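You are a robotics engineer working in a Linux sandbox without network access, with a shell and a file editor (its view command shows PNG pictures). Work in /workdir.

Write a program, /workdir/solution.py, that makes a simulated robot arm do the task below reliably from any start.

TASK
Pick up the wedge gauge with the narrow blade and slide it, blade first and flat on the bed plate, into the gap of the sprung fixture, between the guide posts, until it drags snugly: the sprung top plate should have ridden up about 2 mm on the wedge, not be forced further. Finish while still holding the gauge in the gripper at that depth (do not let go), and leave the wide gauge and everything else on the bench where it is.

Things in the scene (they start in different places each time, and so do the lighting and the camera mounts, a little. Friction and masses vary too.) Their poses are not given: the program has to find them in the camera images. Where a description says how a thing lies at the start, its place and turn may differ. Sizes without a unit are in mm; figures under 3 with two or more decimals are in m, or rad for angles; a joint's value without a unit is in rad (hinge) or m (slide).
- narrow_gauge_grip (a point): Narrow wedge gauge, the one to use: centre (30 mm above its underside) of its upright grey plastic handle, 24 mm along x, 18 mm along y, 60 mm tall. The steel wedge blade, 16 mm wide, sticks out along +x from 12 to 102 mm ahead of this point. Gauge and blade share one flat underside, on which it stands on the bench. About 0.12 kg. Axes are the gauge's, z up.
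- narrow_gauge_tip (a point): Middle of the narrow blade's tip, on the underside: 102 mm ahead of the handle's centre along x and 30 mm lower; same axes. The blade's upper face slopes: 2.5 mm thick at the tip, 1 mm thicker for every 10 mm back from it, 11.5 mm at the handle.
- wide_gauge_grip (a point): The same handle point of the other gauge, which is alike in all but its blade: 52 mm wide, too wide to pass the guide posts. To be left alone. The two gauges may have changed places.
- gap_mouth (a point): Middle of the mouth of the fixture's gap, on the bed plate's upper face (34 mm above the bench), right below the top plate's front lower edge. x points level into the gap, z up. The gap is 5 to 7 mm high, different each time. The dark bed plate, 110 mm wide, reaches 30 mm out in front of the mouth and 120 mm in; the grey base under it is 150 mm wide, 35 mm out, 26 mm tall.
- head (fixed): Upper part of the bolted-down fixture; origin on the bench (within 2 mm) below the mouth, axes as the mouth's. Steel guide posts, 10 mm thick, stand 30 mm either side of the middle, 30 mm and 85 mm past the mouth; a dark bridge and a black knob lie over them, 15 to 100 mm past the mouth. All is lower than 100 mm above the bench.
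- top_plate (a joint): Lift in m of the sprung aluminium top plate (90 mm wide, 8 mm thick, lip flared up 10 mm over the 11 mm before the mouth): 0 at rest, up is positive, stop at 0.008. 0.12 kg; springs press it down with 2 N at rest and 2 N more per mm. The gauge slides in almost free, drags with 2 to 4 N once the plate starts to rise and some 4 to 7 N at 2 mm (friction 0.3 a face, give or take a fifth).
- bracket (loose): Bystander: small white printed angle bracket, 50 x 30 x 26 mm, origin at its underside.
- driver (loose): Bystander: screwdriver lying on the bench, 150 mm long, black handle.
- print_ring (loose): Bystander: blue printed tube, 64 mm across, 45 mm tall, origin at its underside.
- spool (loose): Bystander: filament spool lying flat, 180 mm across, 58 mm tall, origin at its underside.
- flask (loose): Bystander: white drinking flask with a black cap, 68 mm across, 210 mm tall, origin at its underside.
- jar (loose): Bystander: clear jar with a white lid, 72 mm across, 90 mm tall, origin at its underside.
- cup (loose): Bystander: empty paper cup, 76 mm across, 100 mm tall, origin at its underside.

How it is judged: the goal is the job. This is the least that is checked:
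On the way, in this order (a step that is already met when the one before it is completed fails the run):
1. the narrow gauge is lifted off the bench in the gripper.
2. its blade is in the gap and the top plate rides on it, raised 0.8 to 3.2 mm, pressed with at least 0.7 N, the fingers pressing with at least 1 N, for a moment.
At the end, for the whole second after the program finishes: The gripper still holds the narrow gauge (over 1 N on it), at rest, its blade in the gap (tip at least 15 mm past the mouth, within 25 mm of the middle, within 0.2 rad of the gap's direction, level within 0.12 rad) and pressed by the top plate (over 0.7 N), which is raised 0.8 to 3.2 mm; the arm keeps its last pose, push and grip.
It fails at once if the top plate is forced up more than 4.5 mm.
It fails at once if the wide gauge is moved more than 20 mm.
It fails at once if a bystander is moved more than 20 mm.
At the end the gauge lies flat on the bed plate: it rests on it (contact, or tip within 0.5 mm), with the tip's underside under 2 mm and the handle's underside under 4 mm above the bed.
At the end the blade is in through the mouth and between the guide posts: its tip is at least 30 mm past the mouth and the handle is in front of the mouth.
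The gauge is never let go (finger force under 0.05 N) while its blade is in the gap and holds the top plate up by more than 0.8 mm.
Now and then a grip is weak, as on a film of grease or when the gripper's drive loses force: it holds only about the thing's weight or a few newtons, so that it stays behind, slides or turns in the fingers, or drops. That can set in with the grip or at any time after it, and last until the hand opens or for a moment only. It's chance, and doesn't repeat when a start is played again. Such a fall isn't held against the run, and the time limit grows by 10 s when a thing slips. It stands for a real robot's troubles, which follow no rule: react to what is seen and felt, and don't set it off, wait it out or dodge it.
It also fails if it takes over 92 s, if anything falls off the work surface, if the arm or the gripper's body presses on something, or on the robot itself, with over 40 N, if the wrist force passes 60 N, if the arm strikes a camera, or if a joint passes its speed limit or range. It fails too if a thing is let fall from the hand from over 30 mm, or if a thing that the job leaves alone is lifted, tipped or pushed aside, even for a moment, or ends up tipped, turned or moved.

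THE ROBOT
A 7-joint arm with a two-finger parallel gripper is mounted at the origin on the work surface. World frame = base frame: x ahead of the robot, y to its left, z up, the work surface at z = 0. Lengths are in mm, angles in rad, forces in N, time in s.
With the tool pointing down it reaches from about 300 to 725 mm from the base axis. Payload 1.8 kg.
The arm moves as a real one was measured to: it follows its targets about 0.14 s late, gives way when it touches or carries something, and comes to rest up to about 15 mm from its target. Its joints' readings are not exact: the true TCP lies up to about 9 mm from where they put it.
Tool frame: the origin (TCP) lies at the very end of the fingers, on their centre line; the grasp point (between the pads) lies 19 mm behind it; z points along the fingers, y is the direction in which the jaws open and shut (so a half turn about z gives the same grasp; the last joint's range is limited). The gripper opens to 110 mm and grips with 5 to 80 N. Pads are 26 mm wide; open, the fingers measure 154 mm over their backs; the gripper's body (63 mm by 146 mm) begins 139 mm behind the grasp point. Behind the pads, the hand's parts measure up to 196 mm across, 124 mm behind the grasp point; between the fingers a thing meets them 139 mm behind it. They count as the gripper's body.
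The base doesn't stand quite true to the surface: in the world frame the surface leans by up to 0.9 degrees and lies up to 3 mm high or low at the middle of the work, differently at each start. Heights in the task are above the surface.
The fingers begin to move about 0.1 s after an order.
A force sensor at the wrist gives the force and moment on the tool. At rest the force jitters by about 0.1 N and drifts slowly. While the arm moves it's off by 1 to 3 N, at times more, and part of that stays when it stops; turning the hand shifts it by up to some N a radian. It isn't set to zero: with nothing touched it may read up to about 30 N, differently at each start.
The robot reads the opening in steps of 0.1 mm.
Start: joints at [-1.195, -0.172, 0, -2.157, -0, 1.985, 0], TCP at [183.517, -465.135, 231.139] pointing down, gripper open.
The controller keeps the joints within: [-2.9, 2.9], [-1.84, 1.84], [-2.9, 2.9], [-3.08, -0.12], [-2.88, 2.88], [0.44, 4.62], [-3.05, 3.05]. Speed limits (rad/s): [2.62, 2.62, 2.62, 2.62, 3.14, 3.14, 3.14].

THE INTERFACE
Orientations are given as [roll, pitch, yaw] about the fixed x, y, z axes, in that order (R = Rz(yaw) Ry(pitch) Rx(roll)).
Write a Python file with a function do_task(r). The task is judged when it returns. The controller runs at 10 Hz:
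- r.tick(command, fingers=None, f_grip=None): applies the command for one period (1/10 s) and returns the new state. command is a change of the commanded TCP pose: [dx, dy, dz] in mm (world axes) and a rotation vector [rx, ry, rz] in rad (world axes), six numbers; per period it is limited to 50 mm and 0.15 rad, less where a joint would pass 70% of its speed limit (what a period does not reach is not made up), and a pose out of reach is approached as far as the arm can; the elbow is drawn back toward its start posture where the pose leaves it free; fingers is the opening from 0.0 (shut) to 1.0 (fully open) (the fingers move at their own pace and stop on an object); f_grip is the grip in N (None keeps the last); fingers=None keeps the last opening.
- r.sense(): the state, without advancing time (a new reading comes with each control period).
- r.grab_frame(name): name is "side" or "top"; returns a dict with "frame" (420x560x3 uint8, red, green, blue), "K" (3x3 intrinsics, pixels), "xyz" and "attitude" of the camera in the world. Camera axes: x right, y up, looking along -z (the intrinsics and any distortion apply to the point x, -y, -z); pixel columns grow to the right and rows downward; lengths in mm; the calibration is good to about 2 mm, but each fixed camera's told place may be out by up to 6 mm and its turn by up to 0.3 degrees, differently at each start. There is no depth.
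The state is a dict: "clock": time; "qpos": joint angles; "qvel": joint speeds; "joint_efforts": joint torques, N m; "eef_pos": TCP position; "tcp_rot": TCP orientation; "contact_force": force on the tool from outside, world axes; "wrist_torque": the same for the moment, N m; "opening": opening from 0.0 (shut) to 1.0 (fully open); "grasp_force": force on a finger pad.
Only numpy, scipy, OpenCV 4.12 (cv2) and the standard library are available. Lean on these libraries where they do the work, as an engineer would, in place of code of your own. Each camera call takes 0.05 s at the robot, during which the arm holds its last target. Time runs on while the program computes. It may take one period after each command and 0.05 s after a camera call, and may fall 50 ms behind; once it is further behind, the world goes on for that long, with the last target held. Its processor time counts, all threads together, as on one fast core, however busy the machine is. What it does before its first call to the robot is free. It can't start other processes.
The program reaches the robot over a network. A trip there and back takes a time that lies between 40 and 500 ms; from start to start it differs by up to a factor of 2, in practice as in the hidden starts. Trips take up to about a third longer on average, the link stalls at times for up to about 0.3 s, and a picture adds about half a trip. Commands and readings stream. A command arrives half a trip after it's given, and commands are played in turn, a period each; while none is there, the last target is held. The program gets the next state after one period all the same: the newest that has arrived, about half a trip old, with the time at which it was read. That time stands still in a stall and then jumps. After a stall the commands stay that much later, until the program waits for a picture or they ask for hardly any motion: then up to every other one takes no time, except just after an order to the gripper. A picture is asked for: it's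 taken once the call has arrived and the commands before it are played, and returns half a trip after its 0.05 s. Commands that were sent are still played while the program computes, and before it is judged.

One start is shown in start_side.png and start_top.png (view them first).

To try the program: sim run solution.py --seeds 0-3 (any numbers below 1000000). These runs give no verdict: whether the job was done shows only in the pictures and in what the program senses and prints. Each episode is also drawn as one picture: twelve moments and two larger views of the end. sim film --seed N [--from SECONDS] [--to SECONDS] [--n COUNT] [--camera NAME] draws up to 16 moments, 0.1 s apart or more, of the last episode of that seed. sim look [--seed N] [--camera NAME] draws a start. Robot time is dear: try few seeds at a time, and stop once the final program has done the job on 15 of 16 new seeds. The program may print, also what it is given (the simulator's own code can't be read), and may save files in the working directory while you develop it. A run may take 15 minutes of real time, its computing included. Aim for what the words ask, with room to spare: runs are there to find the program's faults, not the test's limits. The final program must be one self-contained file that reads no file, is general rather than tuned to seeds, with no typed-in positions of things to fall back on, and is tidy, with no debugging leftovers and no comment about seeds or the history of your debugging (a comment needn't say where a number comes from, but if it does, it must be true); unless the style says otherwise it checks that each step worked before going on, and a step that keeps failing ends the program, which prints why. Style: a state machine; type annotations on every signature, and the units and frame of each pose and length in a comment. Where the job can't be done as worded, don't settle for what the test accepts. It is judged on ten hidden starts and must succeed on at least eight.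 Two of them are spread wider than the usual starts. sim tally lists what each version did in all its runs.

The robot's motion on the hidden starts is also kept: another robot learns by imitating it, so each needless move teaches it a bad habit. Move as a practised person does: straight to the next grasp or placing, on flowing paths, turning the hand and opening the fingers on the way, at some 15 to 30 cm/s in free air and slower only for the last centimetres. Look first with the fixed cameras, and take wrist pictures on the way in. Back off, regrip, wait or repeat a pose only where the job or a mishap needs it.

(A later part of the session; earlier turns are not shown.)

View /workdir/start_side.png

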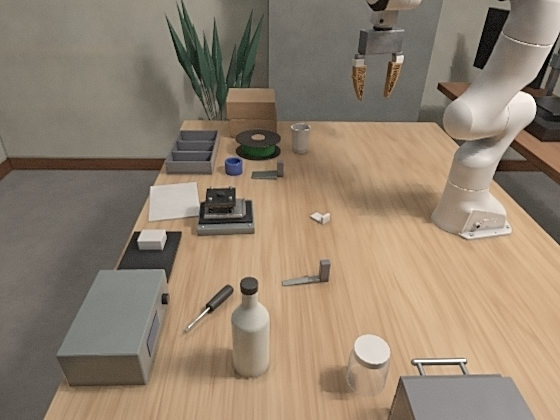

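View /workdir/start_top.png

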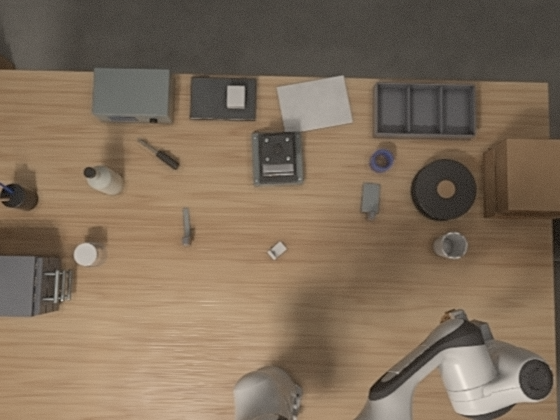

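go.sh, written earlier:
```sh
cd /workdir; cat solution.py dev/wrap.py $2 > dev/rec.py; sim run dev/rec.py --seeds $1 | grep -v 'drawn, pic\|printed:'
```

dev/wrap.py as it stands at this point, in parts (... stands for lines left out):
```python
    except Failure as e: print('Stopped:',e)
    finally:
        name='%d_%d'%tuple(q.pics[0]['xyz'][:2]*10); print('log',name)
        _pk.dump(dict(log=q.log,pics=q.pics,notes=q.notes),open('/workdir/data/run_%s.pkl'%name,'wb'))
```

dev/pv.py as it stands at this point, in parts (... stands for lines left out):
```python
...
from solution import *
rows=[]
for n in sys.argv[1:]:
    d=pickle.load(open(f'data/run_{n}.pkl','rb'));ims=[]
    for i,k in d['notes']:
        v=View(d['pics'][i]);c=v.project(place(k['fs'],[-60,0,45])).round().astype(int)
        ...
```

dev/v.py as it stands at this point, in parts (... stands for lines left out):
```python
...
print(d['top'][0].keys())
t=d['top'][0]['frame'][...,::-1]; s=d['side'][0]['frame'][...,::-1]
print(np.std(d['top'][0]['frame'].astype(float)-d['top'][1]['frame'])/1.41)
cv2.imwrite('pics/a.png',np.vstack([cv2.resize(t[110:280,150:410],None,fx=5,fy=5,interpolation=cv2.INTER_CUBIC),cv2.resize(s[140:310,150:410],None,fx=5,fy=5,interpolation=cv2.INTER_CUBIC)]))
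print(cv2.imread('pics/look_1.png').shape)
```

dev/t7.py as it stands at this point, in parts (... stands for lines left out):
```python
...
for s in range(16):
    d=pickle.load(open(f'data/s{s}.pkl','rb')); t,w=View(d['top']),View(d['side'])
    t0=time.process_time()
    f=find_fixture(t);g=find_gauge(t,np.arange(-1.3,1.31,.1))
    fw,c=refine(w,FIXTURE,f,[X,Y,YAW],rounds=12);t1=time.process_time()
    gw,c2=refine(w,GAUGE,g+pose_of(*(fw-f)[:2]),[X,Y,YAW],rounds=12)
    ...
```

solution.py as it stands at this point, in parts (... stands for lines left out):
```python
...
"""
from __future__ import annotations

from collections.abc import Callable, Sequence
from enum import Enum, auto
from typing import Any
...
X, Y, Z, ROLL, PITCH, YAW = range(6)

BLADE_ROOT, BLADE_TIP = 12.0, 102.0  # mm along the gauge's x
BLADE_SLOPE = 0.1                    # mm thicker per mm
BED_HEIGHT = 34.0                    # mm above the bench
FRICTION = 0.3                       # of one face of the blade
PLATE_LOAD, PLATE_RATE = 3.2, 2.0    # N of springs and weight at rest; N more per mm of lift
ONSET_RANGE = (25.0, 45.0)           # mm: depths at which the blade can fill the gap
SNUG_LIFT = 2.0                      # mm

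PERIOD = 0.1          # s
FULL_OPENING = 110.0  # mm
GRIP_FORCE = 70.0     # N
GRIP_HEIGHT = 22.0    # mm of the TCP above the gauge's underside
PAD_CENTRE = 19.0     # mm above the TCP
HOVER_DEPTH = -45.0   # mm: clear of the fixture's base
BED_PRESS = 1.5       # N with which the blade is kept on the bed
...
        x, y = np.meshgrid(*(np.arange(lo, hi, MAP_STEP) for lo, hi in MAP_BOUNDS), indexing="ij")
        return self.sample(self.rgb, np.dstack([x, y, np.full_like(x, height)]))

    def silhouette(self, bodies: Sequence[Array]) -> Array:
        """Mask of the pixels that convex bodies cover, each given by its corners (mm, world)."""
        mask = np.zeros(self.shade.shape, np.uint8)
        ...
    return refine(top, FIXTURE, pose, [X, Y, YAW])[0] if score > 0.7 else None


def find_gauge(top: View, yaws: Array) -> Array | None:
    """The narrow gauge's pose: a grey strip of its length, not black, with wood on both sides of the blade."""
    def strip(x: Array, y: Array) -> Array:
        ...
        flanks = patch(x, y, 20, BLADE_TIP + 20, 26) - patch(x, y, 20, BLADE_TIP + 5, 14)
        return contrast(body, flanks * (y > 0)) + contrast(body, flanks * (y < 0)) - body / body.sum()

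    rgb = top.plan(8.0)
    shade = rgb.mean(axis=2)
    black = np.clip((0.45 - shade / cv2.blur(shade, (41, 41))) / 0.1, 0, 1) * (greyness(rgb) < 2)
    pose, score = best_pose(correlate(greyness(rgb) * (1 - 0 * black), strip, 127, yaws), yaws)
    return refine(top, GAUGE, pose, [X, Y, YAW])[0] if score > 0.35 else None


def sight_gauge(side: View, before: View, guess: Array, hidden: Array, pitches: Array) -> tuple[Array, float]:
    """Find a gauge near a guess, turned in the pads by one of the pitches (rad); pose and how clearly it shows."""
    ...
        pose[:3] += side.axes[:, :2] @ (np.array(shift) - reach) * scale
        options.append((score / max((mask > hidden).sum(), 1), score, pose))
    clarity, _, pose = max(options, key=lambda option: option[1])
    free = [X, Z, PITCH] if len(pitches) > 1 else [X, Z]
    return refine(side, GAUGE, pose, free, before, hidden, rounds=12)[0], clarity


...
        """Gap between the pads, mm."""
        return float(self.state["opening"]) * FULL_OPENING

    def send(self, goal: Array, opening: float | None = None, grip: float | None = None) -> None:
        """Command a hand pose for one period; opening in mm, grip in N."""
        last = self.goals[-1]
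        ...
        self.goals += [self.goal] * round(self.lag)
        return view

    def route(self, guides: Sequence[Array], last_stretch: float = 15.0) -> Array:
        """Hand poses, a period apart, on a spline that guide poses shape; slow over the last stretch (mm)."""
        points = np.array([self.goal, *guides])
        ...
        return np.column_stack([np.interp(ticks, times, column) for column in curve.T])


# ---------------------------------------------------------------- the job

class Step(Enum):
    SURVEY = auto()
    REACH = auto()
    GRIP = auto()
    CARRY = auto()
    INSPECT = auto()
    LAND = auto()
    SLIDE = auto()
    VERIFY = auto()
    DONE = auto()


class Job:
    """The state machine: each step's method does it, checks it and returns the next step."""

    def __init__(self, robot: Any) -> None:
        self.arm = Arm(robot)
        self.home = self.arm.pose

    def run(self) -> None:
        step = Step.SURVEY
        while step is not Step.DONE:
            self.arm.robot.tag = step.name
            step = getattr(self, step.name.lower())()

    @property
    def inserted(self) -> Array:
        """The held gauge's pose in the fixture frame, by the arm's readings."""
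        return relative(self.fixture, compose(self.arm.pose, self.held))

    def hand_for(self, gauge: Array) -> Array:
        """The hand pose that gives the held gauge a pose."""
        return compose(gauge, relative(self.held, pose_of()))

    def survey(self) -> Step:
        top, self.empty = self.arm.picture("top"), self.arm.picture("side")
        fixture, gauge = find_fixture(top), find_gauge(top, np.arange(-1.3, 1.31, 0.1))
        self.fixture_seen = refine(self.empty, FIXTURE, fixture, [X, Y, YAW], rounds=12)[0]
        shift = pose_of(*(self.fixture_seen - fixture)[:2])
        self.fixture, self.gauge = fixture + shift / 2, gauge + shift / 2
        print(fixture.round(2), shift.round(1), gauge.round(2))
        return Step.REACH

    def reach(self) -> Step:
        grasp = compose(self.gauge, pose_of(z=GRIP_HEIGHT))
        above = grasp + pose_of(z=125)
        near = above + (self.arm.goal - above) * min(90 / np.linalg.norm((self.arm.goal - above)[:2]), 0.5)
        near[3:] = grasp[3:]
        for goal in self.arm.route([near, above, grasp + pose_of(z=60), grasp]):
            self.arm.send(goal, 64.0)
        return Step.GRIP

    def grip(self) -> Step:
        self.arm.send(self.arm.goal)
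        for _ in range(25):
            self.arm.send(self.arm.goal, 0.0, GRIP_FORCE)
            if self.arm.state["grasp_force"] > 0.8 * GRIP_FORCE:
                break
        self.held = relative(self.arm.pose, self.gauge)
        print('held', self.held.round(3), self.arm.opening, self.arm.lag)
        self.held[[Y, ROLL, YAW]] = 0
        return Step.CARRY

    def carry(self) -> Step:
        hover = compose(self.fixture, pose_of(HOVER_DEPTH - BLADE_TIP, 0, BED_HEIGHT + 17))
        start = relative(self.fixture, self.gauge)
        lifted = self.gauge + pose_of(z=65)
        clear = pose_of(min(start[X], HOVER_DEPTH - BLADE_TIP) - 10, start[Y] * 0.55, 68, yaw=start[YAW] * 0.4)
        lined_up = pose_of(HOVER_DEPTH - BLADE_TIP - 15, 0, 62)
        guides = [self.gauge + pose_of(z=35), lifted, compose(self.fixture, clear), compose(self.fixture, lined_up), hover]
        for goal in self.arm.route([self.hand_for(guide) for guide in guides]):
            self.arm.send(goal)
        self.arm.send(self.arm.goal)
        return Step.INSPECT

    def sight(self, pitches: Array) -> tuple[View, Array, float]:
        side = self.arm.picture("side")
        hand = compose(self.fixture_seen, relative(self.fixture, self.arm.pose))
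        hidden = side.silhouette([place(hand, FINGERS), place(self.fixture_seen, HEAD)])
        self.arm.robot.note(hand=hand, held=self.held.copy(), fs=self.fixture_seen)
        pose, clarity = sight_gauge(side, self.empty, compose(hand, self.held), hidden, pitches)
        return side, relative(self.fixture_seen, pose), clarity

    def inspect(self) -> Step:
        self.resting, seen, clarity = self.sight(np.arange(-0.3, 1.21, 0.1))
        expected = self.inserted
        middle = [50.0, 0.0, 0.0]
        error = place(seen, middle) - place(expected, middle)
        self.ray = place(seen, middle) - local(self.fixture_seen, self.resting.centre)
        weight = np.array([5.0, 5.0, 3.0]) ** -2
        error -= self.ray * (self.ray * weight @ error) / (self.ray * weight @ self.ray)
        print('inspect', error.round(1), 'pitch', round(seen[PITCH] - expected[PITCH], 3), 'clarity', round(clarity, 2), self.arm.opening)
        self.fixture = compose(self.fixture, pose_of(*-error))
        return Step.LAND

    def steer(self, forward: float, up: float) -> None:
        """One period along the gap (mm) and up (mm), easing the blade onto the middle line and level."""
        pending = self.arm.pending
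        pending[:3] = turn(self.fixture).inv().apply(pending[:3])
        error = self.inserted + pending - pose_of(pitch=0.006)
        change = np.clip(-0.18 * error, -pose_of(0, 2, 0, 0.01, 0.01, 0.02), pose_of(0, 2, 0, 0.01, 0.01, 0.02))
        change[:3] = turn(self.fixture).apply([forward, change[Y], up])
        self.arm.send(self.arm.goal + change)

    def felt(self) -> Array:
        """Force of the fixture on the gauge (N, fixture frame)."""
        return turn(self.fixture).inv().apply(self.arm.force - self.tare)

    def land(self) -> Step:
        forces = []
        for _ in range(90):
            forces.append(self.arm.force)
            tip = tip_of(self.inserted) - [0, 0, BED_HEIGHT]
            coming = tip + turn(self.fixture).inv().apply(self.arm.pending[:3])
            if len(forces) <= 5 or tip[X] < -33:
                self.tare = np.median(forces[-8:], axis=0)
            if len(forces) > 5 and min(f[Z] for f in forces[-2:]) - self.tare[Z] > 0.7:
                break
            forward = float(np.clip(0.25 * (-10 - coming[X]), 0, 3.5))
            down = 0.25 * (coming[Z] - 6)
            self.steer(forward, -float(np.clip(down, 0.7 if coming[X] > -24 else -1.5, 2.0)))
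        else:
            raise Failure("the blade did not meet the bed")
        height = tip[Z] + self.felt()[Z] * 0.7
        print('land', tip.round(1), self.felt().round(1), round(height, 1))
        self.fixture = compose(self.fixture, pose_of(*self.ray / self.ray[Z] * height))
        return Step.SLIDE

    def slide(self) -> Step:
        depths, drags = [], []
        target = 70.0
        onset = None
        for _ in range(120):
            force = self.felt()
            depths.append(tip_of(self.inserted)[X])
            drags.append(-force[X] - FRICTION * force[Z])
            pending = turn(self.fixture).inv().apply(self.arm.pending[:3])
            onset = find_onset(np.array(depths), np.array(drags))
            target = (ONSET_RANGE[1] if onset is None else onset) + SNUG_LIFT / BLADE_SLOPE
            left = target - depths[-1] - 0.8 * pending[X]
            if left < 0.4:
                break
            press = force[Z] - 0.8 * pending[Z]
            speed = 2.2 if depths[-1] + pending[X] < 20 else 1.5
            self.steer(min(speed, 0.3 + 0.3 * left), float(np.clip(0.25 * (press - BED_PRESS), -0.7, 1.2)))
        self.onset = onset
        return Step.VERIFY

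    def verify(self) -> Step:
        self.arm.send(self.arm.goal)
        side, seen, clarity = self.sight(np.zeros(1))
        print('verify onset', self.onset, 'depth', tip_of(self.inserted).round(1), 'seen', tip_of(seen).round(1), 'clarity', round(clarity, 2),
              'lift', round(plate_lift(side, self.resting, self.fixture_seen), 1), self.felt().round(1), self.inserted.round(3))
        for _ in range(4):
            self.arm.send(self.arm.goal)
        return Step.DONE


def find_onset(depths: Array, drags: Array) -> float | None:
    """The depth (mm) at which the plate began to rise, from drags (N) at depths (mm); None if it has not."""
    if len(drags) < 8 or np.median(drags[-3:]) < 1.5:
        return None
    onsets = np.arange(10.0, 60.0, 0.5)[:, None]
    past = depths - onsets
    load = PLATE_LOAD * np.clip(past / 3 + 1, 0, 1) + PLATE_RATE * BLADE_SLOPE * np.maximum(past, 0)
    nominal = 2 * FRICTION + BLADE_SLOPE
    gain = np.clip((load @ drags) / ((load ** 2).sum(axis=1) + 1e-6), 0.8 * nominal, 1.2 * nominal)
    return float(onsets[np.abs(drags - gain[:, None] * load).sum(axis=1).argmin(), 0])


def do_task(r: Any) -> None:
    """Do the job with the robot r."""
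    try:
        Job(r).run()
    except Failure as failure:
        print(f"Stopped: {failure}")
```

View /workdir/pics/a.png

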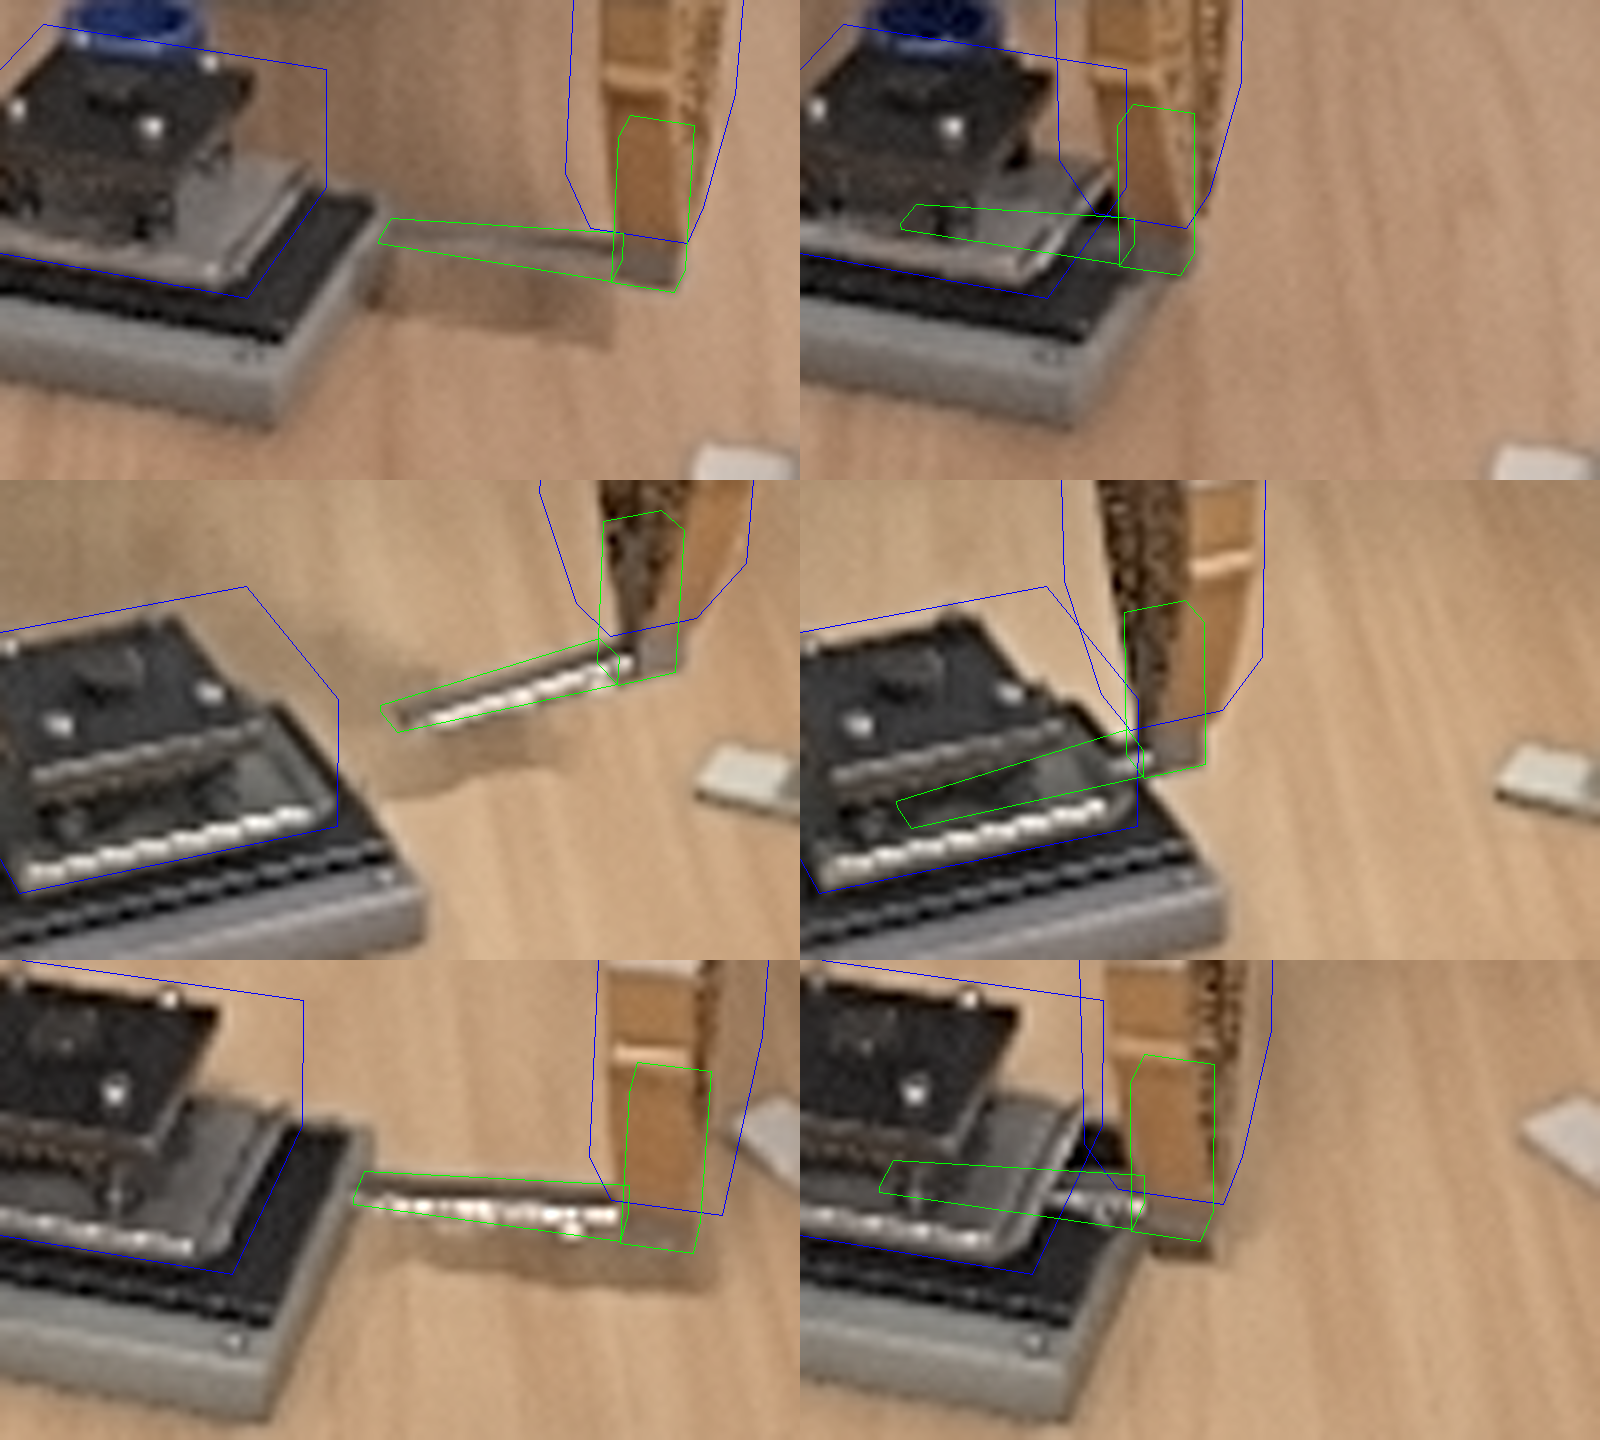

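```bash
cd /workdir; python - <<'E'
s=open('solution.py').read()
s=s.replace('''    rgb = top.plan(8.0)
    shade = rgb.mean(axis=2)
    black = np.clip((0.45 - shade / cv2.blur(shade, (41, 41))) / 0.1, 0, 1) * (greyness(rgb) < 2)
    pose, score = best_pose(correlate(greyness(rgb) * (1 - 0 * black), strip, 127, yaws), yaws)
''','''    rgb = top.plan(8.0)
    shade = rgb.mean(axis=2)
    bench = cv2.medianBlur(shade.astype(np.uint8), 51) + 1.0
    black = np.clip((0.5 - shade / bench) / 0.1, 0, 1).astype(np.float32)
    yaws = np.arange(-1.4, 1.41, 0.1)
    pose, score = best_pose(correlate(greyness(rgb) * (1 - black), strip, 127, yaws), yaws)
''').replace('def find_gauge(top: View, yaws: Array)','def find_gauge(top: View)')
s=s.replace('''    free = [X, Z, PITCH] if len(pitches) > 1 else [X, Z]
    return refine(side, GAUGE, pose, free, before, hidden, rounds=12)[0], clarity''','''    return refine(side, GAUGE, pose, [X, Z, PITCH], before, hidden, rounds=12)[0], clarity''')
s=s.replace('''    def silhouette(''','''    def erase(self, mask: Array) -> None:
        """Paint over the masked pixels with their surroundings."""
        wide = cv2.dilate(mask, np.ones((7, 7), np.uint8))
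        self.shade, self.warmth = (cv2.inpaint(np.clip(image, 0, 255).astype(np.uint8), wide, 3, cv2.INPAINT_TELEA)
                                   .astype(np.float32) for image in (self.shade, self.warmth))

    def silhouette(''')
s=s.replace('''    def send(self, goal''','''    @property
    def holding(self) -> bool:
        """Whether the pads are as far apart as the handle is thick."""
        return 12.0 < self.opening < 21.0

    @property
    def firm(self) -> bool:
        """Whether the handle is held with about the force ordered."""
        return self.holding and self.state["grasp_force"] > 0.6 * GRIP_FORCE

    def send(self, goal''')
s=s.replace('''    def route(self''','''    def move(self, guides: Sequence[Array], opening: float | None = None, grip: float | None = None) -> None:
        """Follow a route to its end; opening in mm, grip in N."""
        for goal in self.route(guides):
            self.send(goal, opening, grip)

    def wait(self, done: Callable[[], bool], opening: float, grip: float | None = None) -> bool:
        """Hold still while the fingers carry out an order (mm, N); whether they did in time."""
        for _ in range(round(self.lag) + 10):
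            self.send(self.goal, opening, grip)
            if done():
                return True
        return False

    def route(self''')
s=s.replace('''GRIP_HEIGHT = 22.0    # mm of the TCP above the gauge's underside
''','''OPEN = 64.0           # mm between the pads on the way to the handle
GRIP_HEIGHT = 22.0    # mm of the TCP above the gauge's underside
GRIP_BACK = 2.0       # mm of the TCP behind the handle's centre: under drag the pads can only slip forward
''')
s=s.replace('''ONSET_RANGE = (25.0, 45.0)           # mm: depths at which the blade can fill the gap
''','''DRAG_PER_LOAD = 2 * FRICTION + BLADE_SLOPE
LATEST_ONSET = 45.0                  # mm: the depth at which the blade fills the widest gap
BED_EDGE = -30.0                     # mm along the fixture's x
''')
s=s[:s.index('# ---------------------------------------------------------------- the job')]+'''# ---------------------------------------------------------------- the job

def plate_load(past_onset: Array | float) -> Array:
    """Force (N) of the top plate on the blade, so far (mm) past the depth at which they meet."""
    return PLATE_LOAD * np.clip(past_onset / 3 + 1, 0, 1) + PLATE_RATE * BLADE_SLOPE * np.maximum(past_onset, 0)


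def find_onset(depths: Array, drags: Array) -> float | None:
    """The depth (mm) at which the plate began to rise, from drags (N) at depths (mm); None if it has not."""
    felt = np.convolve(drags, np.ones(5) / 5, "valid") > 1.1
    if len(drags) < 5 or not felt.any():
        return None
    first = depths[felt.argmax() + 2]
    early = depths < first + 10
    onsets = first + np.arange(-4.0, 6.1, 0.5)
    loads = plate_load(depths[early] - onsets[:, None])
    gains = np.clip(loads @ drags[early] / ((loads ** 2).sum(axis=1) + 1e-6), 0.8 * DRAG_PER_LOAD, 1.2 * DRAG_PER_LOAD)
    return float(onsets[np.abs(drags[early] - gains[:, None] * loads).sum(axis=1).argmin()])


class Step(Enum):
    SURVEY = auto()    # find the gauge and the fixture
    REACH = auto()     # bring the open fingers round the handle
    GRIP = auto()
    CARRY = auto()     # to just in front of the bed
    INSPECT = auto()   # see how the gauge sits in the hand, and where its tip is
    LAND = auto()      # glide down until the blade touches the bed
    SLIDE = auto()     # push in by feel
    VERIFY = auto()    # see how far the plate has risen
    DONE = auto()
    # Only after a mishap:
    BACK_OFF = auto()  # draw back until the plate is down
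    SET_DOWN = auto()  # stand the gauge on the bench again
    REGRIP = auto()    # let go and see where the handle is
    CLEAR = auto()     # get out of the cameras' way


class Job:
    """The state machine: each step's method does it, checks it and returns the next step."""

    TRIES = 4          # of any one step
    TIME_LIMIT = 86.0  # s, after which no step is begun

    def __init__(self, robot: Any) -> None:
        self.arm = Arm(robot)
        self.home = self.arm.pose
        self.empty: View | None = None    # the side view without the gauge
        self.resting: View | None = None  # the side view with the plate down and the hand close by
        self.fixture = pose_of()          # as the arm's readings have it
        self.fixture_seen = pose_of()     # as the side camera has it
        self.gauge = pose_of()            # where the gauge waits to be gripped
        self.stand = pose_of()            # where it stood on the bench
        self.held = pose_of()             # the gripped gauge, hand frame
        self.sightline = np.zeros(3)      # mm, fixture frame: along it the side camera cannot place the blade
        self.tare = np.zeros(3)           # N, world: the force reading with the gauge in free air
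        self.onset: float | None = None   # mm: depth at which the plate began to rise
        self.lift = 0.0                   # mm: latest estimate of the plate's rise

    def run(self) -> None:
        step, tries = Step.SURVEY, Counter[Step]()
        while step is not Step.DONE:
            tries[step] += 1
            if tries[step] > self.TRIES:
                raise Failure(f"{step.name} was tried {self.TRIES} times and the job is still not done")
            if self.arm.state["clock"] > self.TIME_LIMIT:
                raise Failure(f"no time is left for {step.name}")
            step = getattr(self, step.name.lower())()

    def mishap(self, what: str, remedy: Step) -> Step:
        """Report what went wrong and pass on the step that mends it."""
        print(f"{self.arm.state['clock']:.1f} s: {what}; next {remedy.name}")
        return remedy

    # ------------------------------------------------------------ what is known of the held gauge

    @property
    def inserted(self) -> Array:
        """The held gauge's pose in the fixture frame, by the arm's readings."""
        return relative(self.fixture, compose(self.arm.pose, self.held))

    @property
    def depth(self) -> float:
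        """The held gauge's depth (mm), by the arm's readings."""
        return float(tip_of(self.inserted)[X])

    @property
    def pending(self) -> Array:
        """The hand's motion that is still to show in the readings (mm, rad; fixture axes)."""
        pending = self.arm.pending
        return np.r_[turn(self.fixture).inv().apply(pending[:3]), pending[3:]]

    @property
    def felt(self) -> Array:
        """Force of the fixture on the gauge (N, fixture axes)."""
        return turn(self.fixture).inv().apply(self.arm.force - self.tare)

    @property
    def drag(self) -> float:
        """The part of the resistance (N) that is due to the top plate."""
        return float(-self.felt[X] - FRICTION * self.felt[Z])

    def hand_for(self, gauge: Array) -> Array:
        """The hand pose that gives the held gauge a pose."""
        return compose(gauge, relative(self.held, pose_of()))

    def sight(self, guess: Array, pitches: Array) -> tuple[View, Array | None]:
        """Take a side picture; return it and the gauge's pose near a guess (both fixture frame), if it shows."""
        side = self.arm.picture("side")
        hand = compose(self.fixture_seen, relative(self.fixture, self.arm.pose))
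        hidden = side.silhouette([place(hand, FINGERS), place(self.fixture_seen, HEAD)])
        pose, clarity = sight_gauge(side, self.empty, compose(self.fixture_seen, guess), hidden, pitches)
        seen = relative(self.fixture_seen, pose)
        self.sightline = place(seen, BLADE_MIDDLE) - local(self.fixture_seen, side.centre)
        return side, seen if clarity > 0.2 else None

    def steer(self, forward: float, up: float) -> None:
        """One period along the gap and up (mm), easing the blade onto the middle line and level."""
        error = self.inserted + self.pending - pose_of(pitch=0.004)
        limit = pose_of(y=2.0, roll=0.01, pitch=0.01, yaw=0.02)
        change = np.clip(-0.15 * error, -limit, limit)
        change[:3] = turn(self.fixture).apply([forward, change[Y], up])
        self.arm.send(self.arm.goal + change)

    def glide(self, forward: float) -> None:
        """One period along the gap (mm), keeping the blade lightly on the bed but the handle not below it."""
        by_force = 0.25 * (self.felt[Z] - 0.8 * self.pending[Z] - BED_PRESS)
        by_height = 0.25 * (BED_HEIGHT - 2.0 - self.inserted[Z] - self.pending[Z])
        self.steer(forward, float(np.clip(max(by_force, by_height), -0.7, 1.2)))

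    # ------------------------------------------------------------ the steps

    def survey(self) -> Step:
        top = self.arm.picture("top")
        gauge = find_gauge(top)
        if gauge is None:
            return self.mishap("no narrow gauge is seen standing on the bench", Step.SURVEY)
        if self.empty is None:
            fixture = find_fixture(top)
            if fixture is None:
                return self.mishap("the fixture is not seen", Step.SURVEY)
            side = self.arm.picture("side")
            self.fixture_seen = refine(side, FIXTURE, fixture, [X, Y, YAW], rounds=12)[0]
            # Each camera is a little out; the side one the more so along its line of sight, the world's y.
            self.top_error = (self.fixture_seen - fixture) * pose_of(0.5, 0.3)
            self.fixture = fixture + self.top_error
            self.stand = gauge + self.top_error
            side.erase(side.silhouette([place(gauge + (self.fixture_seen - fixture) * pose_of(1, 1), np.vstack(solid))
                                        for solid in GAUGE]))
            self.empty = side
        self.gauge = gauge + self.top_error
        return Step.REACH

    def reach(self) -> Step:
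        grasp = compose(self.gauge, pose_of(-GRIP_BACK, 0, GRIP_HEIGHT))
        guides = [compose(grasp, pose_of(z=55)), grasp]
        above = grasp + pose_of(z=125)
        distance = np.linalg.norm((self.arm.goal - above)[:2])
        if distance > 100:
            near = np.r_[(above + (self.arm.goal - above) * min(90 / distance, 0.5))[:3], grasp[3:]]
            guides = [near, above, *guides]
        self.arm.move(guides, OPEN)
        self.arm.send(grasp)
        return Step.GRIP

    def grip(self) -> Step:
        self.arm.wait(lambda: self.arm.firm or self.arm.opening < 8, 0.0, GRIP_FORCE)
        if not self.arm.holding:
            return self.mishap("the fingers missed the handle", Step.CLEAR)
        if not self.arm.firm:
            self.arm.wait(lambda: self.arm.opening > 24, 34.0)
            return self.mishap("the grip is weak", Step.GRIP)
        self.held = relative(self.arm.pose, self.gauge)
        self.held[[Y, ROLL, YAW]] = 0  # the pads centre and square the handle
        return Step.CARRY

    def carry(self) -> Step:
        start = self.inserted
        tip = tip_of(start)
        at_fixture = tip[X] > HOVER_DEPTH + 8 and abs(tip[Y]) < 60 and tip[Z] > 20
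        if at_fixture and tip[X] > 0:
            self.arm.move([self.arm.goal - self.arm.pose + self.hand_for(
                compose(self.fixture, pose_of(start[X], start[Y], BED_HEIGHT, yaw=start[YAW])))])
            return Step.SLIDE
        hover = pose_of(HOVER_DEPTH - BLADE_TIP, 0, BED_HEIGHT + 16)
        if at_fixture:
            guides = [start + pose_of(-20, 0, 12), hover + pose_of(-10, 0, 5), hover]
        else:
            clear = pose_of(min(start[X], hover[X]) - 10, 0.55 * start[Y], 68, yaw=0.4 * start[YAW])
            guides = [start + pose_of(z=35), start + pose_of(z=65), clear, hover + pose_of(-15, 0, 11), hover]
        for goal in self.arm.route([self.hand_for(compose(self.fixture, guide)) for guide in guides]):
            self.arm.send(goal)
            if not self.arm.holding:
                return self.mishap("the gauge is lost on the way", Step.CLEAR)
        self.arm.send(self.arm.goal)
        return Step.INSPECT

    def inspect(self) -> Step:
        aim = relative(self.fixture, compose(self.arm.goal, self.held))
        self.resting, seen = self.sight(aim, np.arange(-0.3, 1.31, 0.1))
        if not self.arm.holding:
            return self.mishap("the gauge is lost", Step.CLEAR)
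        if seen is None:
            return self.mishap("the gauge is not where the hand should have it", Step.SET_DOWN)
        expected = self.inserted
        turned = seen[PITCH] - expected[PITCH]
        # Of the places along the line of sight, take the likeliest one: heights are the better known.
        error = place(seen, BLADE_MIDDLE) - place(expected, BLADE_MIDDLE)
        weighted = self.sightline / np.array([5.0, 5.0, 3.0]) ** 2
        error -= self.sightline * (weighted @ error) / (weighted @ self.sightline)
        print('inspect', error.round(1), round(turned, 3))
        if abs(turned) > 0.06 or np.linalg.norm(error) > 18 or not self.arm.firm:
            self.held[PITCH] += turned
            return self.mishap(f"the grip has given way (gauge turned {turned:.2f} rad)", Step.SET_DOWN)
        self.fixture = compose(self.fixture, pose_of(*-error))
        return Step.LAND

    def land(self) -> Step:
        forces = []
        for _ in range(80):
            forces.append(self.arm.force)
            tip = tip_of(self.inserted) - [0, 0, BED_HEIGHT]
            if not self.arm.holding:
                return self.mishap("the gauge is lost over the bed", Step.REGRIP)
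            if len(forces) <= 5 or tip[X] < HOVER_DEPTH + 6:
                self.tare = np.median(forces[-8:], axis=0)
            elif min(force[Z] for force in forces[-3:]) - self.tare[Z] > 0.6 and self.felt[Z] > 1.0:
                height = tip[Z] + 0.6 * self.felt[Z]  # the gauge gives about 0.6 mm per N at its tip
                print('land', tip.round(1), self.felt.round(1), round(height, 1))
                if height > 7.5:
                    return self.mishap("the blade touched too early", Step.CARRY)
                self.fixture = compose(self.fixture, pose_of(*self.sightline / self.sightline[Z] * height))
                return Step.SLIDE
            elif self.felt[X] < -3.0:
                return self.mishap("the blade ran into something", Step.CARRY)
            if tip[Z] < -9:
                break
            coming = tip + self.pending[:3]
            forward = np.clip(0.25 * (-10 - coming[X]), 0, 3.5)
            down = np.clip(0.25 * (coming[Z] - 6), 0.7 if coming[X] > BED_EDGE + 6 else -1.5, 2.0)
            self.steer(float(forward), -float(down))
        return self.mishap("the bed was not felt", Step.CARRY)

    def slide(self) -> Step:
        depths, drags = [], []
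        known = self.onset
        for _ in range(120):
            depths.append(self.depth)
            drags.append(self.drag)
            if not self.arm.holding:
                return self.mishap("the gauge is lost at the gap", Step.REGRIP)
            if known is None and depths[-1] > 10:
                inside = np.array(depths) > 10
                self.onset = find_onset(np.array(depths)[inside], np.array(drags)[inside])
            onset = LATEST_ONSET + 5 if self.onset is None else self.onset
            past = depths[-1] - onset
            self.lift = max(past, 0) * BLADE_SLOPE
            slack = past > 3 and depths[-1] > depths[0] + 5 and (
                np.mean(drags[-4:]) < 0.65 * DRAG_PER_LOAD * plate_load(past - 2))
            if slack or (not self.arm.firm and depths[-1] > 12):
                return self.mishap("the gauge slips in the fingers", Step.BACK_OFF)
            if np.mean(drags[-3:]) > 9.0:
                return self.mishap("the blade is jammed", Step.BACK_OFF)
            left = SNUG_LIFT / BLADE_SLOPE - past - 0.75 * self.pending[X]
            if left < 0.4:
                self.arm.send(self.arm.goal)
                return Step.VERIFY
            speed = 2.4 if depths[-1] + self.pending[X] < 20 else 1.4  # mm per period
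            self.glide(min(speed, 0.4 + 0.3 * left))
        return self.mishap("the blade does not advance", Step.BACK_OFF)

    def verify(self) -> Step:
        seen = plate_lift(self.arm.picture("side"), self.resting, self.fixture_seen)
        if not self.arm.holding:
            return self.mishap("the gauge is lost at the gap", Step.REGRIP)
        travelled = (self.depth - self.onset) * BLADE_SLOPE
        dragged = (self.drag / DRAG_PER_LOAD - PLATE_LOAD) / PLATE_RATE
        self.lift = float(np.median([seen, travelled, dragged]))
        print(f"Plate lift {self.lift:.1f} mm ({seen:.1f} seen, {travelled:.1f} by travel, {dragged:.1f} by drag) "
              f"at depth {self.depth:.0f} mm")
        if abs(self.lift - SNUG_LIFT) > 0.65:
            return self.mishap("the gauge is not snug", Step.BACK_OFF)
        return Step.DONE

    def back_off(self) -> Step:
        before = plate_lift(self.arm.picture("side"), self.resting, self.fixture_seen)
        if self.arm.holding and before > SNUG_LIFT - 0.5 and abs(self.lift - SNUG_LIFT) < 0.8 and before < 2.6:
            print(f"Plate lift {before:.1f} mm seen: the gauge is snug all the same")
            return Step.DONE
        self.lift = before
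        if before > 0.3:
            goal = self.depth - before / BLADE_SLOPE - 4
            for _ in range(60):
                left = self.depth + 0.6 * self.pending[X] - goal
                if left < 0.5:
                    break
                self.glide(-min(3.0, 0.5 + 0.3 * left))
            self.lift = plate_lift(self.arm.picture("side"), self.resting, self.fixture_seen)
        if self.lift > 0.4 and self.arm.holding:
            self.onset = self.depth - self.lift / BLADE_SLOPE
            return self.mishap("the plate still rides on the blade, so the hand must stay shut", Step.SLIDE)
        return Step.REGRIP

    def set_down(self) -> Step:
        """Touch the bench with the tip, then swing the loosely held handle down about it."""
        droop = float(np.clip(self.held[PITCH], 0.0, 1.2))
        pads = np.array([-GRIP_BACK - BLADE_TIP, 0, GRIP_HEIGHT + PAD_CENTRE])  # mm from the tip, gauge axes
        arc = [compose(self.stand, pose_of(*(place(pose_of(BLADE_TIP, pitch=pitch), pads) - [0, 0, PAD_CENTRE])))
               for pitch in np.linspace(droop, 0, 4)]
        height = max(arc[0][Z] + 55, self.arm.goal[Z])
        over = [np.r_[pose[:2], height, pose[3:]] for pose in (self.arm.goal - pose_of(20), arc[0])]
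        self.arm.move([*over, arc[0] + pose_of(z=30), arc[0] + pose_of(z=2)])
        self.arm.move([*arc[1:-1], arc[-1] - pose_of(z=4)], 0.0, 8.0)
        self.arm.send(self.arm.goal)
        self.held = pose_of(GRIP_BACK, 0, -GRIP_HEIGHT)
        return Step.REGRIP

    def regrip(self) -> Step:
        self.arm.wait(lambda: self.arm.opening > 30, OPEN)
        guess = self.inserted
        on_bench = guess[Z] < BED_HEIGHT / 2
        guess[[ROLL, PITCH]] = 0
        self.arm.move([self.arm.goal + pose_of(z=65)])
        self.arm.send(self.arm.goal)
        if on_bench:
            guess[Z] = 0
        _, seen = self.sight(guess, np.arange(-0.5, 0.11, 0.1))
        print('regrip', guess.round(2), None if seen is None else seen.round(2))
        if seen is None:
            return self.mishap("the gauge is not under the hand", Step.CLEAR)
        # It cannot have moved sideways between the fingers, which fixes its place along the line of sight.
        across = turn(guess).apply([0, 1, 0])
        seen[:3] -= self.sightline * (across @ (seen - guess)[:3]) / (across @ self.sightline)
        if on_bench:
            seen[[Z, PITCH]] = 0
        elif tip_of(seen)[X] > 0:  # it rocks on the bed's edge as far as the gap lets it
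            play = max(LATEST_ONSET - tip_of(seen)[X], 0) * BLADE_SLOPE / -BED_EDGE
            seen[PITCH] = np.clip(seen[PITCH], -play, 0)
            seen[Z] = BED_HEIGHT + (BED_EDGE - seen[X]) * np.tan(seen[PITCH])
        self.gauge, self.onset = compose(self.fixture, seen), None
        return Step.REACH

    def clear(self) -> Step:
        here = self.arm.goal
        raised = np.r_[here[:2], self.home[Z] - 50, here[3:]]
        self.arm.wait(lambda: True, OPEN)
        self.arm.move([(here + raised) / 2, raised, self.home], OPEN)
        self.onset = None
        return Step.SURVEY


def do_task(r: Any) -> None:
    """Do the job with the robot r."""
    try:
        Job(r).run()
    except Failure as failure:
        print(f"Stopped: {failure}")
'''
s=s.replace('from collections.abc','from collections import Counter\nfrom collections.abc')
s=s.replace('BLADE_SLOPE = 0.1 ','BLADE_MIDDLE = (50.0, 0.0, 0.0)      # mm, gauge frame\nBLADE_SLOPE = 0.1 ')
open('solution.py','w').write(s)
E
cat > dev/wrap.py <<'E'

import pickle as _pk, time as _tm, sys as _sys
FAULT=None
class _Rec:
    def __init__(s,r): s.r=r; s.log=[]; s.pics=[]; s.notes=[]; s.tag=''; s.job=None; s.f=1.;s.g=None
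    def sense(s): return s.r.sense()
    def tick(s,c,f=None,g=None):
        j=s.job
        if FAULT: st=FAULT(s,c,f,g)
        else: st=s.r.tick(c,f,g)
        s.log.append(dict(tag=s.tag,s=st,goal=j.arm.goals[-1].copy(),lag=j.arm.lag,**{k:np.copy(getattr(j,k,np.zeros(6))) for k in('fixture','held','tare')})); return st
    def grab_frame(s,n):
        p=s.r.grab_frame(n); s.pics.append(p); return p
_sg=sight_gauge
def do_task(r):
    global sight_gauge
    np.set_printoptions(suppress=True)
    q=_Rec(r); j=q.job=Job(q)
    def sg(side,before,guess,hidden,pitches):
        p,c=_sg(side,before,guess,hidden,pitches); print('  clarity %.2f'%c,end=' ')
        q.notes.append((len(q.pics)-1,dict(guess=guess,pose=p,hidden=hidden,pitches=pitches,before=(before.shade,before.warmth)))); return p,c
    sight_gauge=sg
    for st in Step:
        if hasattr(j,st.name.lower()):
            def w(m=getattr(j,st.name.lower()),n=st.name):
                q.tag=n; q.n0=len(q.log); return m()
            setattr(j,st.name.lower(),w)
    try: j.run()
    except Failure as e: print('Stopped:',e)
    finally:
        name='%d'%(_tm.time_ns()//1000%1000000); print('log',name,'lag %.1f'%j.arm.lag,'end',j.inserted.round(3),j.felt.round(1))
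        _pk.dump(dict(log=q.log,pics=q.pics,notes=q.notes),open('/workdir/data/run_%s.pkl'%name,'wb'))
E
cat > dev/pv.py <<'E'
import sys,pickle; sys.path.insert(0,'.')
from solution import *
rows=[]
for n in sys.argv[1:]:
    d=pickle.load(open(f'data/run_{n}.pkl','rb'))
    for i,k in d['notes']:
        v=View(d['pics'][i]);c=v.project(place(k['guess'],[40,0,15])).round().astype(int)
        im=cv2.resize(d['pics'][i]['frame'][c[1]-35:c[1]+35,c[0]-50:c[0]+50,::-1],None,fx=5,fy=5,interpolation=cv2.INTER_CUBIC)
        for key,col in(('guess',(255,0,0)),('pose',(0,255,0))):
          for s in GAUGE:
            cv2.polylines(im,[cv2.convexHull(((v.project(place(k[key],np.vstack(s)))-c+[50.5,35.5])*5).astype(np.int32))],True,col,1)
        cv2.putText(im,n,(5,20),0,.6,(0,255,255));rows.append(im)
while len(rows)%3: rows.append(rows[0]*0)
cv2.imwrite('pics/a.png',np.vstack([np.hstack(rows[i:i+3]) for i in range(0,len(rows),3)]))
E
sed -i 's/find_gauge(t,np.arange(-1.3,1.31,.1))/find_gauge(t)/' dev/t7.py; OPENBLAS_NUM_THREADS=1 python dev/t7.py | cut -c55-90 | paste - - - -;  bash dev/go.sh 3-10
```

```text
[ 405.561 -333.859    0.081] [-4.483	[ 387.741 -210.387    0.392] [  1.97	5.49  347.798   0.425] [-1.103  3.87	[ 374.568 -206.242   -0.074] [-0.416
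16 189.489   0.362] [ 6.512  3.523 -	43 205.533  -0.253] [ 0.04  -1.135 -	29.552 -248.457   -0.353] [-3.225 -0	0.985 300.541  -0.036] [ 0.767 -1.90
46.866 -349.331   -0.351] [ 0.319 -8	78.829 -354.094   -0.259] [-0.606 20	.156 -254.514    0.218] [-0.536  8.5	172.321 -496.847   -0.83 ] [14.791 -
496.61  -251.463   -0.314] [  1.41  	71.829 357.664   0.052] [-8.524 -7.5	493.357 -236.704    0.588] [ 7.836 -	47.533 340.919   0.384] [-0.6   -0.3
seed 3: ran (16.5 s, 0.86 s of it while the program computed)
  peaks (forces smoothed over 0.04 s; joint_speed as a share of its limit): {'wrist_N': 7.35, 'joint_speed': 0.24}
      clarity 0.60 inspect [ 0.8  0.2 -0.2] 0.005
    land [-12.8   0.6   1.9] [-0.3  0.2  1.1] 2.6
    Plate lift 1.9 mm (1.6 seen, 1.9 by travel, 2.8 by drag) at depth 52 mm
    log 33665 lag 5.9 end [-50.156  -0.21   35.853   0.001   0.016   0.001] [-7.   0.2  3. ]
seed 4: ran (51.72 s, 1.45 s of it while the program computed)
  peaks (forces smoothed over 0.04 s; joint_speed as a share of its limit): {'wrist_N': 7.08, 'joint_speed': 0.27}
      clarity 0.44 inspect [-2.2  1.5 -1. ] 0.136
    10.6 s: the grip has given way (gauge turned 0.14 rad); next SET_DOWN
      clarity 0.58 regrip [-188.55  140.37    0.      0.      0.      0.65] [-182.02  141.54    0.04    0.      0.02    0.65]
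      clarity 0.55 inspect [ 1.  -2.1  1.3] 0.067
    20.8 s: the grip has given way (gauge turned 0.07 rad); next SET_DOWN
      clarity 0.54 regrip [-191.2   138.49    0.      0.      0.      0.65] [-189.05  134.33   -1.68    0.      0.04    0.65]
      clarity 0.54 inspect [-0.2 -3.1  1.6] 0.063
    30.9 s: the grip has given way (gauge turned 0.06 rad); next SET_DOWN
      clarity 0.52 regrip [-191.64  138.23    0.      0.      0.      0.65] [-191.05  133.6    -1.28    0.      0.03    0.65]
      clarity 0.52 inspect [-1.2 -2.9  1.4] 0.054
    land [-5.8 -0.9  1.5] [ 0.2 -0.1  1.1] 2.2
    Plate lift 2.1 mm (1.9 seen, 2.1 by travel, 2.4 by drag) at depth 63 mm
    log 665486 lag 7.2 end [-38.551   0.42   33.548  -0.001   0.017  -0.001] [-6.3 -0.4  2.6]
seed 5: ran (29.77 s, 0.89 s of it while the program computed)
  peaks (forces smoothed over 0.04 s; joint_speed as a share of its limit): {'wrist_N': 9.67, 'joint_speed': 0.29}
      clarity 0.26 inspect [-8.4  4.6 -3. ] 0.176
    9.7 s: the grip has given way (gauge turned 0.18 rad); next SET_DOWN
      clarity 0.27 regrip [-212.4   188.52    0.      0.      0.     -0.09] [-209.22  185.11    5.04    0.      0.     -0.09]
      clarity 0.23 inspect [-3.  -5.1  2.7] 0.009
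    land [-10.1  -1.5   0.3] [-0.3  0.   1.3] 1.1
    Plate lift 2.0 mm (1.6 seen, 2.0 by travel, 2.0 by drag) at depth 52 mm
    log 425677 lag 7.4 end [-49.532   0.283  33.98    0.001   0.015  -0.001] [-5.8 -0.1  2.4]
seed 6: ran (17.17 s, 0.74 s of it while the program computed)
  peaks (forces smoothed over 0.04 s; joint_speed as a share of its limit): {'wrist_N': 6.89, 'joint_speed': 0.28}
      clarity 0.21 inspect [-2.5 -5.7  3.5] 0.047
    land [-9.   1.1  3.8] [-0.8  0.1  1.8] 4.9
    Plate lift 2.0 mm (1.6 seen, 2.0 by travel, 2.0 by drag) at depth 59 mm
    log 749286 lag 5.2 end [-42.986  -0.014  33.516  -0.      0.014  -0.   ] [-5.6  0.3  2.2]
seed 7: ran (18.66 s, 0.95 s of it while the program computed)
  peaks (forces smoothed over 0.04 s; joint_speed as a share of its limit): {'wrist_N': 6.7, 'joint_speed': 0.32}
      clarity 0.56 inspect [ 2.9 -5.1  2.7] 0.055
    land [-10.2  -0.4  -0.2] [-0.2  0.1  1.7] 0.8
    Plate lift 1.9 mm (1.1 seen, 2.1 by travel, 1.9 by drag) at depth 48 mm
    log 364887 lag 5.8 end [-54.345  -1.923  34.669  -0.006   0.014   0.001] [-5.7 -0.3  2.7]
seed 8: ran (64.43 s, 1.82 s of it while the program computed)
  peaks (forces smoothed over 0.04 s; joint_speed as a share of its limit): {'wrist_N': 8.06, 'joint_speed': 0.23}
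      clarity 0.33 inspect [-3.9 -7.   4.1] 0.068
    8.6 s: the grip has given way (gauge turned 0.07 rad); next SET_DOWN
      clarity 0.14 regrip [-251.87 -405.11    0.      0.      0.     -0.56] None
    14.1 s: the gauge is not under the hand; next CLEAR
      clarity 0.34 inspect [-2.9 -6.9  3.9] 0.068
    24.1 s: the grip has given way (gauge turned 0.07 rad); next SET_DOWN
      clarity 0.16 regrip [-251.93 -404.82    0.      0.      0.     -0.56] None
    29.6 s: the gauge is not under the hand; next CLEAR
      clarity 0.33 inspect [-3. -7.  4.] 0.069
    39.3 s: the grip has given way (gauge turned 0.07 rad); next SET_DOWN
      clarity 0.16 regrip [-251.71 -405.01    0.      0.      0.     -0.56] None
    44.8 s: the gauge is not under the hand; next CLEAR
      clarity 0.36 inspect [-3.7 -6.9  4. ] 0.07
    54.6 s: the grip has given way (gauge turned 0.07 rad); next SET_DOWN
      clarity 0.15 regrip [-251.56 -404.9     0.      0.      0.     -0.56] None
    60.3 s: the gauge is not under the hand; next CLEAR
    Stopped: SURVEY was tried 4 times and the job is still not done
    log 604399 lag 5.9 end [-503.117 -469.774  201.27     0.013    0.002   -1.318] [-1.  -0.3  2.7]
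seed 9: ran (18.6 s, 1.17 s of it while the program computed)
  peaks (forces smoothed over 0.04 s; joint_speed as a share of its limit): {'wrist_N': 5.82, 'joint_speed': 0.22}
      clarity 0.78 inspect [ 2.7 -1.   0.1] 0.042
    land [-10.8   0.4  -2.8] [-0.1  0.1  1.5] -1.9
    Plate lift 2.1 mm (2.2 seen, 2.0 by travel, 2.1 by drag) at depth 67 mm
    log 292207 lag 5.1 end [-35.39   -1.821  33.742  -0.005   0.013   0.002] [-5.8 -0.1  2. ]
seed 10: ran (45.72 s, 1.18 s of it while the program computed)
  peaks (forces smoothed over 0.04 s; joint_speed as a share of its limit): {'wrist_N': 8.4, 'joint_speed': 0.3}
      clarity 0.25 inspect [-2.2 -2.6  1.2] 0.065
    8.9 s: the grip has given way (gauge turned 0.06 rad); next SET_DOWN
      clarity 0.34 regrip [ -73.48 -313.25    0.      0.      0.      0.46] [ -77.19 -310.24   -1.98   -0.      0.      0.46]
      clarity 0.23 inspect [ 0.  -1.8  1. ] 0.083
    19.0 s: the grip has given way (gauge turned 0.08 rad); next SET_DOWN
      clarity 0.32 regrip [ -73.71 -315.29    0.      0.      0.      0.47] [ -75.96 -309.1    -0.7     0.      0.01    0.47]
      clarity 0.23 inspect [ 0.5 -1.7  0.9] 0.083
    29.1 s: the grip has given way (gauge turned 0.08 rad); next SET_DOWN
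      clarity 0.32 regrip [ -73.92 -315.3     0.      0.      0.      0.47] [ -76.34 -309.15   -1.07    0.     -0.      0.47]
      clarity 0.22 inspect [-0.  -2.1  1.1] 0.065
    39.1 s: the grip has given way (gauge turned 0.06 rad); next SET_DOWN
      clarity 0.31 regrip [ -74.59 -314.25    0.      0.      0.      0.46] [ -76.65 -310.82   -2.86    0.     -0.      0.46]
    Stopped: REACH was tried 4 times and the job is still not done
    log 566548 lag 6.1 end [ -67.697 -312.492   52.843    0.      -0.002    0.462] [-0.4  7.5  4.7]
8 run
```

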